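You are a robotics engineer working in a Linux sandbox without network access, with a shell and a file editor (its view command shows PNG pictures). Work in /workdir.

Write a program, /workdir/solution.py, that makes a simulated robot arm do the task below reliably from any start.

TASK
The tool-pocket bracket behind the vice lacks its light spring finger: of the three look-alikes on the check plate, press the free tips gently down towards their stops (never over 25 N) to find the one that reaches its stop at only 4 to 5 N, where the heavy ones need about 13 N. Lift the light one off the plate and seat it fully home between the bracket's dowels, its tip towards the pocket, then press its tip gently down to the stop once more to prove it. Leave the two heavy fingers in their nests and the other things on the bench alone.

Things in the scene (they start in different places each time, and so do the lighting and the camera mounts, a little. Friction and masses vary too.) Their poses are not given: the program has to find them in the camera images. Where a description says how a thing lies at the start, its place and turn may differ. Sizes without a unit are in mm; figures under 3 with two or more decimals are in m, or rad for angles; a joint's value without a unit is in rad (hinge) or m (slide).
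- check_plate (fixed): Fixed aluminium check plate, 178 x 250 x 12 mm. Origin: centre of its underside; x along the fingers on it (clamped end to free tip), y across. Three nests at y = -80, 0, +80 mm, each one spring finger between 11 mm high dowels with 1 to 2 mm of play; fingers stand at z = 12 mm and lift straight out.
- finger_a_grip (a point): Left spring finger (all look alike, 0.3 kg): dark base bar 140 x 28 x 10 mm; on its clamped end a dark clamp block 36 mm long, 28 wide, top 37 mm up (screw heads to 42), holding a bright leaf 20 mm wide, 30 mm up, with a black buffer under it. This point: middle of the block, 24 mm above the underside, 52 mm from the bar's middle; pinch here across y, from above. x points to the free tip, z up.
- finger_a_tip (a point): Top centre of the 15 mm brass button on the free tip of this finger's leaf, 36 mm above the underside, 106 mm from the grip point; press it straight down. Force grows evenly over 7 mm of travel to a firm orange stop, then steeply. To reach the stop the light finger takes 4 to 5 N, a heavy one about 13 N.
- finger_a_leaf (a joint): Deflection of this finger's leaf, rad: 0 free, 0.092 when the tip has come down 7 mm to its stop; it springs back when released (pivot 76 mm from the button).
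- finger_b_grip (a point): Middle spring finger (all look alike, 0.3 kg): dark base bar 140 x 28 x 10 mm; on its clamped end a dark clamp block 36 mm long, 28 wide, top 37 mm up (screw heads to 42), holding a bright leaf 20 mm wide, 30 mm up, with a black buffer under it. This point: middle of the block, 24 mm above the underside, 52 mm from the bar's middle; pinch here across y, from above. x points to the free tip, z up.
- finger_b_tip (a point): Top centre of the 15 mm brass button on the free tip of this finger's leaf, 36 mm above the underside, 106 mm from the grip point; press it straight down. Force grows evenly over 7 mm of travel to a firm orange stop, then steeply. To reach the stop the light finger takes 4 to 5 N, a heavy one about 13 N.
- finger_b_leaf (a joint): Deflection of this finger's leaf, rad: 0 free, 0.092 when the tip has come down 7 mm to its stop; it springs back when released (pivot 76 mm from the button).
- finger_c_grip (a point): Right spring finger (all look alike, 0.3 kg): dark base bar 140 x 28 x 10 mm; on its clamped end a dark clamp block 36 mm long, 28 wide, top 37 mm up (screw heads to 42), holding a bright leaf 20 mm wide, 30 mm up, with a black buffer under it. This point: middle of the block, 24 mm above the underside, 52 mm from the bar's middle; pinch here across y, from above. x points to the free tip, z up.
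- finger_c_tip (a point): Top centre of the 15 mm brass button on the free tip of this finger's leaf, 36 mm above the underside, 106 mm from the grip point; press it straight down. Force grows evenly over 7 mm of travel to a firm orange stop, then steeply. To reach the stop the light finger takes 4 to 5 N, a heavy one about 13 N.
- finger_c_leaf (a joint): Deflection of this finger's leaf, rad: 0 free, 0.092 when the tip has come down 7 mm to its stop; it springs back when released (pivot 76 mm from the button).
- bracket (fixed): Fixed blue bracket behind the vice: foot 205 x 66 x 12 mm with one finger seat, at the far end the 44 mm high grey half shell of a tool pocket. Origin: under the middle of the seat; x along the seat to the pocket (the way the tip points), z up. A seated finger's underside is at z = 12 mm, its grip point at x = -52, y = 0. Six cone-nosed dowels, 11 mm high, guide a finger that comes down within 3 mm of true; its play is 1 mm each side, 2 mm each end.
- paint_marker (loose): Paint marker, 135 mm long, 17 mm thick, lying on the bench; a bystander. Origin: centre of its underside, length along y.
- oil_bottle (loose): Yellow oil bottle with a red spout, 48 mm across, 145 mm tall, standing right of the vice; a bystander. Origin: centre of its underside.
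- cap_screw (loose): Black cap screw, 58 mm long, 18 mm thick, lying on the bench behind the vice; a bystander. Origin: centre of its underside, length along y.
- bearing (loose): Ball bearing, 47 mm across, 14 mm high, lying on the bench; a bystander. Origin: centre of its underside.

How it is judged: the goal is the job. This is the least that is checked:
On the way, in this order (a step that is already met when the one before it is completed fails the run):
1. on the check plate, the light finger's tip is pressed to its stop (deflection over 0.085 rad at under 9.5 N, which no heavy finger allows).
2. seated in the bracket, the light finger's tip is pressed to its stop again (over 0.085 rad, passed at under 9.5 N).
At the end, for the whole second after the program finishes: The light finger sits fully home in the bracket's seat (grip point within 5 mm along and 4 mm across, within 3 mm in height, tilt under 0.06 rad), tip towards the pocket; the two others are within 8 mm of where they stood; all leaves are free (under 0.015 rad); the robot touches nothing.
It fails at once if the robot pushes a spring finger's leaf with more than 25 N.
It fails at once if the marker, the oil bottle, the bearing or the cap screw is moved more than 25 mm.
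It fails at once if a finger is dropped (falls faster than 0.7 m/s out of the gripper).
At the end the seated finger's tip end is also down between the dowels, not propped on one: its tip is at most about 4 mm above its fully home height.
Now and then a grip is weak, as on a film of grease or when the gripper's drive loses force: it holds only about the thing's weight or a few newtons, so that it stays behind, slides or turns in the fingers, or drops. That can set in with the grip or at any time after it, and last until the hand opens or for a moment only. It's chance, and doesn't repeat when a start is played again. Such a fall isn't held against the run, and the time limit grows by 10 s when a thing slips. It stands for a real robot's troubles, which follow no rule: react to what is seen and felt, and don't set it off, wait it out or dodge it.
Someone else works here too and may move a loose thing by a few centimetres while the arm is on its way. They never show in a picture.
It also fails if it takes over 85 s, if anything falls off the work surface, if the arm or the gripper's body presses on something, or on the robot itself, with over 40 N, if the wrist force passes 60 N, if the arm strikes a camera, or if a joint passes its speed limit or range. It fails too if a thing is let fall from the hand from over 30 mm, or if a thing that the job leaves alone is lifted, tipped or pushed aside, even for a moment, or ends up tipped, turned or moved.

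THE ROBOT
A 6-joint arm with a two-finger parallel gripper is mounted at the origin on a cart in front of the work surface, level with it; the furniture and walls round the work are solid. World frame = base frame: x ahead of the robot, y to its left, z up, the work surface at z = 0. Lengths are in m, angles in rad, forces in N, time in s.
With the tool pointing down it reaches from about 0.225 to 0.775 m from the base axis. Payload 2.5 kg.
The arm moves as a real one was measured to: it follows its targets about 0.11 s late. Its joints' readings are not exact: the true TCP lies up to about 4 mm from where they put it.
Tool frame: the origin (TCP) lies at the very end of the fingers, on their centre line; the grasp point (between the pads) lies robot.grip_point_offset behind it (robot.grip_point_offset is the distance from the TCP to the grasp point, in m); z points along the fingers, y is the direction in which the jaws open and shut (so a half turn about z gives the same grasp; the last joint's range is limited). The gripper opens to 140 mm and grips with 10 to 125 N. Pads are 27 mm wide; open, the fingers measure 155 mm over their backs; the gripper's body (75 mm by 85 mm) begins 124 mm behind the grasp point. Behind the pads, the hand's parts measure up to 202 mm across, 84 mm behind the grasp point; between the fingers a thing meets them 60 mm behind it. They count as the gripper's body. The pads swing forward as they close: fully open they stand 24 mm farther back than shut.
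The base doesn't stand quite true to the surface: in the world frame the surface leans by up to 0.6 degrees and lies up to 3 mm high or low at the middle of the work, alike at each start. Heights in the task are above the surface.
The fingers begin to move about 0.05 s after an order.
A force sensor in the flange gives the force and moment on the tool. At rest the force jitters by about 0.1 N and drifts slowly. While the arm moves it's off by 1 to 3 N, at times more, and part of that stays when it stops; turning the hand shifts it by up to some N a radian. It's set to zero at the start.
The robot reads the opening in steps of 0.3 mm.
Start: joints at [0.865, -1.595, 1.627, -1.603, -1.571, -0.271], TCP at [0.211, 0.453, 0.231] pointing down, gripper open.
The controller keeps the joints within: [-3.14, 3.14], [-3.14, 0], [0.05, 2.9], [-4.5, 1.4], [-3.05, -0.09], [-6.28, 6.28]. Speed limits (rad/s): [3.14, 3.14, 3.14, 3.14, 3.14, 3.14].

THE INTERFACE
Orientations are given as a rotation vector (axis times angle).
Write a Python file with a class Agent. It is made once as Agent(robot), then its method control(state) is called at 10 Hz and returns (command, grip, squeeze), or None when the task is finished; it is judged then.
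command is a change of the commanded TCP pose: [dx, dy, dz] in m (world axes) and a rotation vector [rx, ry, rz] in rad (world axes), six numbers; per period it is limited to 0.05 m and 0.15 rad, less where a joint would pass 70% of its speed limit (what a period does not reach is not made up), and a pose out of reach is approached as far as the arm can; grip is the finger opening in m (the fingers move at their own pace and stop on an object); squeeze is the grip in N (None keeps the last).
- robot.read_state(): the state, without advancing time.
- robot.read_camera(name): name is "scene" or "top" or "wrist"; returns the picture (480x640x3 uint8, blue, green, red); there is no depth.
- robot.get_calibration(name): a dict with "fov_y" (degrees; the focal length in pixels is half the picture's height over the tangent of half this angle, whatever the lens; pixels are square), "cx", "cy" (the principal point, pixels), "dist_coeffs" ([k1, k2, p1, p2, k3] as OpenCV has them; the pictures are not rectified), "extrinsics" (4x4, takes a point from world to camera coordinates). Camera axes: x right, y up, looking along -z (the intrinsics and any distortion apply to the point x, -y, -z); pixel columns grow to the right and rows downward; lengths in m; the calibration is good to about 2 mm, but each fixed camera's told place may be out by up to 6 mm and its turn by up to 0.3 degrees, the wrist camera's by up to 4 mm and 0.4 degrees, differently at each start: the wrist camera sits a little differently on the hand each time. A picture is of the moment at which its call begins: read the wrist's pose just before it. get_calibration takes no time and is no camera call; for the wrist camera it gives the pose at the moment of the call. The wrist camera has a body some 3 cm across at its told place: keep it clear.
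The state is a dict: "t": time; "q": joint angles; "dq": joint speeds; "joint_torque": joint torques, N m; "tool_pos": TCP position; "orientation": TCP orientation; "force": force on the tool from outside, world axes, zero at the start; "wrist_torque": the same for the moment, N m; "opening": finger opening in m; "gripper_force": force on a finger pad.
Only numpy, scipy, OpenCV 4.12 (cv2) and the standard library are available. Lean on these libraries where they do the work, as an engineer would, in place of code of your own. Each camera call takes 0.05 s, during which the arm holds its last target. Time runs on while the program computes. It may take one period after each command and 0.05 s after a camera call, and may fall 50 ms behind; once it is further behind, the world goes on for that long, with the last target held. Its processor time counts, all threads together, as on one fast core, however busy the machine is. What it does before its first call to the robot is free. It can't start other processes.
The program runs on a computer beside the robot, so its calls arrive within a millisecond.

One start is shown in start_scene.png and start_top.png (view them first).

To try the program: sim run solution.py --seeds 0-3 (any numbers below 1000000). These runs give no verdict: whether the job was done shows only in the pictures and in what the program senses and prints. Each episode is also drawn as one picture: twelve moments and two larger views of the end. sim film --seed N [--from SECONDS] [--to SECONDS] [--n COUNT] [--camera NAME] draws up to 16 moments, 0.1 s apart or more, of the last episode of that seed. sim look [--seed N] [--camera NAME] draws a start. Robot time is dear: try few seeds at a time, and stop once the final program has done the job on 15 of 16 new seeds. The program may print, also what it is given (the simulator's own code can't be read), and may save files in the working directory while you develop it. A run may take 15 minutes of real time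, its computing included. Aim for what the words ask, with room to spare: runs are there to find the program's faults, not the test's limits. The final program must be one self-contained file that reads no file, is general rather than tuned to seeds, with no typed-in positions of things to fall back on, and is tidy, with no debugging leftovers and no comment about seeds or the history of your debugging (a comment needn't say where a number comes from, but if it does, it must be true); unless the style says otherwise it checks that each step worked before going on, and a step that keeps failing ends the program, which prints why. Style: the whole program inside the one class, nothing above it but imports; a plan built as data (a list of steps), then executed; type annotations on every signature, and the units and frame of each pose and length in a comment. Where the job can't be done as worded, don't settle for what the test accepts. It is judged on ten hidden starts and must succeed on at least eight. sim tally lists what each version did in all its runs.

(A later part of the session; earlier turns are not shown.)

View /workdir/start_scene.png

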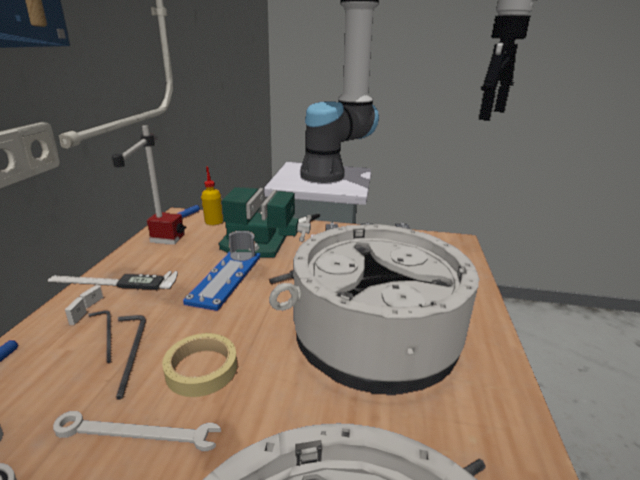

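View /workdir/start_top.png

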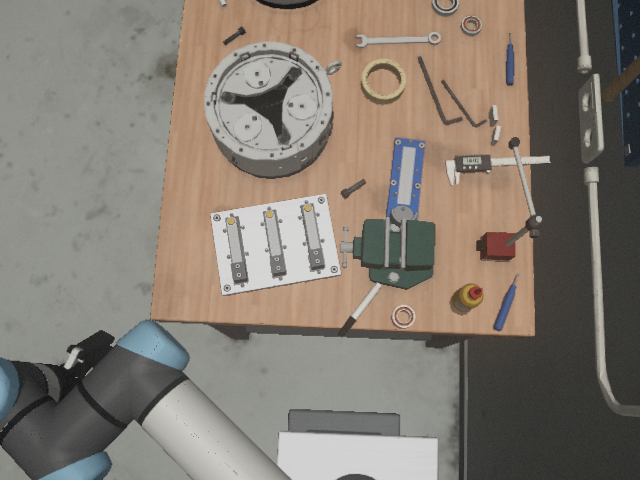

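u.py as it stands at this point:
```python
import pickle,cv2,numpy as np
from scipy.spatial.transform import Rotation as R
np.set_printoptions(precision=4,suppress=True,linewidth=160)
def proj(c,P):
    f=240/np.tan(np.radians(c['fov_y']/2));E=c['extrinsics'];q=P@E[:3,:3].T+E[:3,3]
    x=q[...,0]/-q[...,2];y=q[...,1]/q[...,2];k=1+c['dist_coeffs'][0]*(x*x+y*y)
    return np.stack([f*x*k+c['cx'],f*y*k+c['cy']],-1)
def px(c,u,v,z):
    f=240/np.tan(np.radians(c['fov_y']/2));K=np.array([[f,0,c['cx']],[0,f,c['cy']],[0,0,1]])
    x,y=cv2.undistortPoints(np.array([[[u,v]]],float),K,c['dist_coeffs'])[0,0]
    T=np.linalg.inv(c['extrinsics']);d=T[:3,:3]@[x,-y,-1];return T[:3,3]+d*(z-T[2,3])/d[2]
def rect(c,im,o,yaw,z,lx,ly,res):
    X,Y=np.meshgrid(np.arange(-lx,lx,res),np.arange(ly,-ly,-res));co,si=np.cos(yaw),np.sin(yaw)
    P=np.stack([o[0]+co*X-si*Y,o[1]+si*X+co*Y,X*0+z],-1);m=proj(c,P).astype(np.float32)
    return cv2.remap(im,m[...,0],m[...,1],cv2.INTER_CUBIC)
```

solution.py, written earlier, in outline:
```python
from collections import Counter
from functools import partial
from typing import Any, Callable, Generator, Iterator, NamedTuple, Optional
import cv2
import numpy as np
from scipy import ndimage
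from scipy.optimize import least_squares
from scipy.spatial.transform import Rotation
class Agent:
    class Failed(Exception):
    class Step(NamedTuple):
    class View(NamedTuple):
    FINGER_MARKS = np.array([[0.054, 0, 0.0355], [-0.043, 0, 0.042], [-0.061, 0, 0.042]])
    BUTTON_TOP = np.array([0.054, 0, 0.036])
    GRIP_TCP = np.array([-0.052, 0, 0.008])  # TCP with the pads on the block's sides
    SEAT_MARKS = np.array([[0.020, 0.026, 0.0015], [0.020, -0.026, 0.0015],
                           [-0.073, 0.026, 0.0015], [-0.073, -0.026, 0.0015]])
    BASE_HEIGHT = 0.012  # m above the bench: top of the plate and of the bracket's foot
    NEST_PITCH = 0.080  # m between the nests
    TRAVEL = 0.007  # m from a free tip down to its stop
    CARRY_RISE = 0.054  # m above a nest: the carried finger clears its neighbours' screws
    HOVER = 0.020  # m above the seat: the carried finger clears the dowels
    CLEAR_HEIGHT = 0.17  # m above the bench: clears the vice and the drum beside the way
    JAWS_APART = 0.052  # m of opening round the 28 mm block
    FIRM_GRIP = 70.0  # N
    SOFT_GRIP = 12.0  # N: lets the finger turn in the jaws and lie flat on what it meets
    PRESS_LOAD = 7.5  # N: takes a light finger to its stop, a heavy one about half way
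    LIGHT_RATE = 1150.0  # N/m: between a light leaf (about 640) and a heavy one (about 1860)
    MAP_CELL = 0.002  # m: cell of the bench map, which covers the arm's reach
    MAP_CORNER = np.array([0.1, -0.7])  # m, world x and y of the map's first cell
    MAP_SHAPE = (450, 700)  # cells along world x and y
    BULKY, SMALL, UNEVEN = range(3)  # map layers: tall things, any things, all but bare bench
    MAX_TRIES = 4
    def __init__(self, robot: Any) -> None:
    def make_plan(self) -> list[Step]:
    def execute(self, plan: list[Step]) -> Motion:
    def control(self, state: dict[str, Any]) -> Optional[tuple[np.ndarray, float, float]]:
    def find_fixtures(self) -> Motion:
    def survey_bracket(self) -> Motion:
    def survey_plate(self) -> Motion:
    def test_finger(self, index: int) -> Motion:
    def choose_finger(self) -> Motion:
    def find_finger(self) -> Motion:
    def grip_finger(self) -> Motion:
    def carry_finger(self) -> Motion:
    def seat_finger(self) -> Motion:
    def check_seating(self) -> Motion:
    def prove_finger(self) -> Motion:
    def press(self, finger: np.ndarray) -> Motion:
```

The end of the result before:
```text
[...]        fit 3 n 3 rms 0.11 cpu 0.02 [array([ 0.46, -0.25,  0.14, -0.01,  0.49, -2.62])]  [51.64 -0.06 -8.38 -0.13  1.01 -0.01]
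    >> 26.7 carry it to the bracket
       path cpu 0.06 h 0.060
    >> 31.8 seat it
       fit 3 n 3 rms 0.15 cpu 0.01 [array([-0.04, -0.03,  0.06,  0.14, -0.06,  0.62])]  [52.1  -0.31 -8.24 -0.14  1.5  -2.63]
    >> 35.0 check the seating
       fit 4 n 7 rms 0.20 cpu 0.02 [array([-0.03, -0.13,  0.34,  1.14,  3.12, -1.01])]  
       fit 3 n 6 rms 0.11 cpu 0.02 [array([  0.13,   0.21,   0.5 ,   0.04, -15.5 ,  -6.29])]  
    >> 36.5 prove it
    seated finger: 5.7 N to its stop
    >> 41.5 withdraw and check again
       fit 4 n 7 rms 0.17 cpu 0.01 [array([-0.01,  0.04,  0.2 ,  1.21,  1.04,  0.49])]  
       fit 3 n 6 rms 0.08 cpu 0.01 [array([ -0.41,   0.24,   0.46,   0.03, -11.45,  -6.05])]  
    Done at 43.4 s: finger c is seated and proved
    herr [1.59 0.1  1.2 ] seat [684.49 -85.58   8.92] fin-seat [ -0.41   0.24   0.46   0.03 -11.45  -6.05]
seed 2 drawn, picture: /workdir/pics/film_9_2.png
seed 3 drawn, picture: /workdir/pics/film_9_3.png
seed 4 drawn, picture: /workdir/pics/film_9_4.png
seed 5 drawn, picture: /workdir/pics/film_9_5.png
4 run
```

```bash
cd /workdir; cat > an.py <<'E'
from u import *
from solution import Agent
import sys
np.set_printoptions(precision=2)
L=pickle.load(open(f'd/{sys.argv[1]}.pkl','rb'));t0,t1=map(float,sys.argv[2:4])
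for c,st,T,o in L['st']:
    if t0<st['t']<t1: print(c[:5],'%.2f'%st['t'],st['tool_pos']*1e3,'cmd %.2f'%(T[2,3]*1e3),st['force'],st['wrist_torque'],'%.1f %.1f'%(st['opening']*1e3,st['gripper_force']))
V=[v for v in L['views'] if t0<v[0]<t1]
if len(V)>12: V=[V[i] for i in np.linspace(0,len(V)-1,12).astype(int)]
ims=[]
for t,c,v,m,h in V:
    im=cv2.imdecode(v[0],1);cv2.putText(im,'%.2f %s'%(t,c),(5,20),0,.7,(0,0,255),2)
    for u,w,d in v[5]: cv2.circle(im,(int(u),int(w)),int(d/2+3),(255,0,255))
    for u,w in v[6]: cv2.circle(im,(int(u),int(w)),7,(0,0,255))
    ims.append(cv2.resize(im,None,fx=.75,fy=.75,interpolation=cv2.INTER_AREA))
while len(ims)%4: ims.append(ims[0]*0)
cv2.imwrite('m.png',np.vstack([np.hstack(ims[i:i+4]) for i in range(0,len(ims),4)]))
E
python3 an.py 842247 27.3 31; python3 - <<'E'
from u import *
from solution import Agent
a=Agent.__new__(Agent)
for tag,sz in (('842247',7.37),('603467',8.57),('999129',8.55),('866512',8.92)):
    L=pickle.load(open(f'd/{tag}.pkl','rb'))
    S=[s for c,s,T,o in L['st'] if c=='prove it'];z=np.array([s['tool_pos'][2] for s in S]);f=np.array([s['force'][2] for s in S]);k=z.argmin();i=np.flatnonzero(z<z[k]+.0105)[0]
    d,l=-z[i:k],f[i:k];m=l<5.5;r,c=a.fit_spring(d[m],l[m]);print(tag,'felt tip above seat+36: %.2f'%(-c*1e3-sz-36),'travel %.2f'%((-c-z[k])*1e3),'peak',f.max().round(1),'min elbow',min(s['q'][2] for c,s,T,o in L['st']).round(2),'q6',np.round([min(s['q'][5] for c,s,T,o in L['st']),max(s['q'][5] for c,s,T,o in L['st'])],2))
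    B=np.array([v[5][np.linalg.norm(v[5][:,:2]-[305,80],axis=1).argmin()] for t,c,v,m,h in L['views'] if c[:5] in('carry','seat ') and t>(33 if tag=='842247' else 0)]);print(B.min(0),B.max(0),B[0])
E
```

View /workdir/m.png

```text
grip  27.37 [485.81 357.19  12.31] cmd 11.94 [-2.25 -0.56  2.26] [-0.02  0.13 -0.05] 25.4 70.9
carry 27.47 [485.81 357.19  12.3 ] cmd 13.71 [-1.96 -1.17  3.86] [ 0.02  0.08 -0.03] 25.4 71.0
carry 27.68 [485.61 357.08  12.43] cmd 19.01 [-0.99 -1.24 -2.77] [ 0.04 -0.07  0.  ] 25.4 70.5
carry 27.82 [485.02 356.85  14.13] cmd 27.85 [-2.02 -1.27 -5.41] [ 0.03  0.26 -0.02] 25.4 70.3
carry 27.98 [485.11 356.84  19.92] cmd 40.23 [-0.67 -1.05 -3.46] [-0.11 -0.06 -0.03] 25.4 69.9
carry 28.12 [485.03 356.83  29.14] cmd 40.23 [-1.58 -1.14 -5.79] [ 0.03  0.28 -0.02] 25.4 69.1
carry 28.27 [485.5  357.04  39.14] cmd 40.23 [-1.66 -1.84 -3.44] [ 0.03  0.19 -0.01] 25.4 69.1
carry 28.38 [485.27 356.94  39.75] cmd 38.24 [-1.24 -1.1  -4.4 ] [ 0.04  0.21 -0.02] 25.4 69.1
carry 28.48 [485.28 356.93  39.43] cmd 36.25 [-0.66 -1.21 -4.16] [ 0.04  0.2  -0.01] 25.4 69.1
carry 28.57 [485.23 356.92  37.79] cmd 34.25 [-1.14 -1.66 -4.09] [ 0.04  0.21 -0.01] 25.4 69.1
carry 28.68 [485.2  356.9   35.81] cmd 32.26 [-0.36 -1.74 -3.5 ] [ 0.03  0.21 -0.01] 25.4 69.1
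carry 28.77 [485.19 356.9   33.82] cmd 30.27 [-1.14 -1.09 -3.78] [ 0.03  0.22 -0.02] 25.4 69.1
carry 28.88 [485.19 356.9   31.83] cmd 28.28 [-0.6  -0.65 -3.64] [ 0.01  0.21 -0.01] 25.4 69.1
carry 28.98 [485.19 356.9   29.84] cmd 26.28 [-0.75 -0.76 -3.95] [ 0.02  0.21 -0.01] 25.4 69.1
carry 29.07 [485.19 356.9   27.85] cmd 24.29 [-0.95 -1.51 -4.05] [ 0.03  0.21 -0.01] 25.4 69.1
carry 29.18 [485.19 356.9   25.86] cmd 22.30 [-1.38 -1.67 -3.61] [ 0.02  0.21 -0.01] 25.4 69.1
carry 29.27 [485.19 356.9   23.87] cmd 20.31 [-1.5  -1.65 -4.49] [ 0.04  0.2  -0.02] 25.4 69.1
carry 29.38 [485.19 356.9   21.87] cmd 18.31 [-1.4  -0.81 -3.34] [ 0.03  0.21 -0.02] 25.4 69.1
carry 29.48 [485.47 356.99  20.17] cmd 16.32 [-2.28 -1.    1.92] [-0.11 -0.04 -0.05] 25.4 69.5
carry 29.57 [485.89 357.15  18.69] cmd 18.69 [-3.47 -1.25  6.24] [-0.19 -0.29 -0.05] 25.4 70.0
carry 29.68 [486.21 357.26  17.95] cmd 18.69 [-4.2  -1.38  8.2 ] [-0.3  -0.44 -0.07] 25.4 70.2
carry 29.77 [486.13 357.21  18.71] cmd 18.69 [-2.33 -1.19 -0.16] [ 0.01  0.03 -0.02] 35.3 0.0
carry 29.88 [485.92 357.17  18.7 ] cmd 18.69 [-1.96 -1.76  0.25] [ 0.   -0.02 -0.02] 44.1 0.0
carry 29.98 [485.9  357.15  18.69] cmd 22.15 [-2.05 -1.4   0.33] [ 0.02 -0.   -0.03] 44.1 0.0
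carry 30.07 [485.8  357.1   19.32] cmd 32.54 [-1.41 -1.84 -0.91] [ 0.02 -0.   -0.02] 44.1 0.0
carry 30.18 [485.67 357.04  23.4 ] cmd 49.84 [-1.85 -0.1  -1.36] [ 0.01  0.   -0.02] 44.1 0.0
carry 30.27 [485.68 357.03  33.72] cmd 60.23 [-1.6  -1.5  -1.19] [ 0.02  0.   -0.01] 44.1 0.0
carry 30.38 [486.06 357.22  48.44] cmd 63.69 [-1.19 -2.07 -0.27] [ 0.03 -0.01 -0.02] 44.1 0.0
find  30.48 [486.2  357.3   58.74] cmd 66.18 [-1.84 -2.    0.79] [ 0.02 -0.   -0.02] 44.1 0.0
find  30.57 [485.53 357.33  63.37] cmd 73.66 [-0.77 -1.66 -0.48] [ 0.02 -0.03 -0.01] 51.2 0.0
find  30.68 [482.31 357.68  67.01] cmd 76.16 [-1.15 -1.   -0.64] [-0.   -0.08 -0.01] 51.9 0.0
find  30.77 [477.03 358.74  72.72] cmd 76.16 [-1.74 -1.08  0.35] [ 0.03  0.05 -0.02] 51.9 0.0
find  30.88 [474.31 359.27  75.64] cmd 76.16 [-1.5  -1.33  0.08] [ 0.04  0.03 -0.02] 51.9 0.0
find  30.98 [473.67 359.33  76.16] cmd 78.43 [-1.32 -1.37 -0.15] [ 0.02  0.   -0.01] 51.9 0.0
842247 felt tip above seat+36: 2.68 travel 7.77 peak 9.7 min elbow 1.04 q6 [-3.51  2.79]
[309.4434  79.7646  32.4691] [309.9286  79.9716  32.9749] [309.7857  79.966   32.9749]
603467 felt tip above seat+36: 1.38 travel 7.43 peak 8.7 min elbow 0.99 q6 [-3.52  2.8 ]
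[307.21    72.7417  32.5474] [307.4537  73.0273  33.1674] [307.4354  72.9566  32.9363]
999129 felt tip above seat+36: 1.79 travel 7.83 peak 9.3 min elbow 1.01 q6 [-3.57  2.74]
[307.0025  72.8302  31.6751] [307.2347  73.0225  31.9951] [307.0528  72.8302  31.8155]
866512 felt tip above seat+36: 1.28 travel 7.61 peak 8.4 min elbow 1.06 q6 [-3.45  2.86]
[310.4548  67.067   32.2724] [310.6332  67.4315  32.723 ] [310.5598  67.067   32.6256]
```

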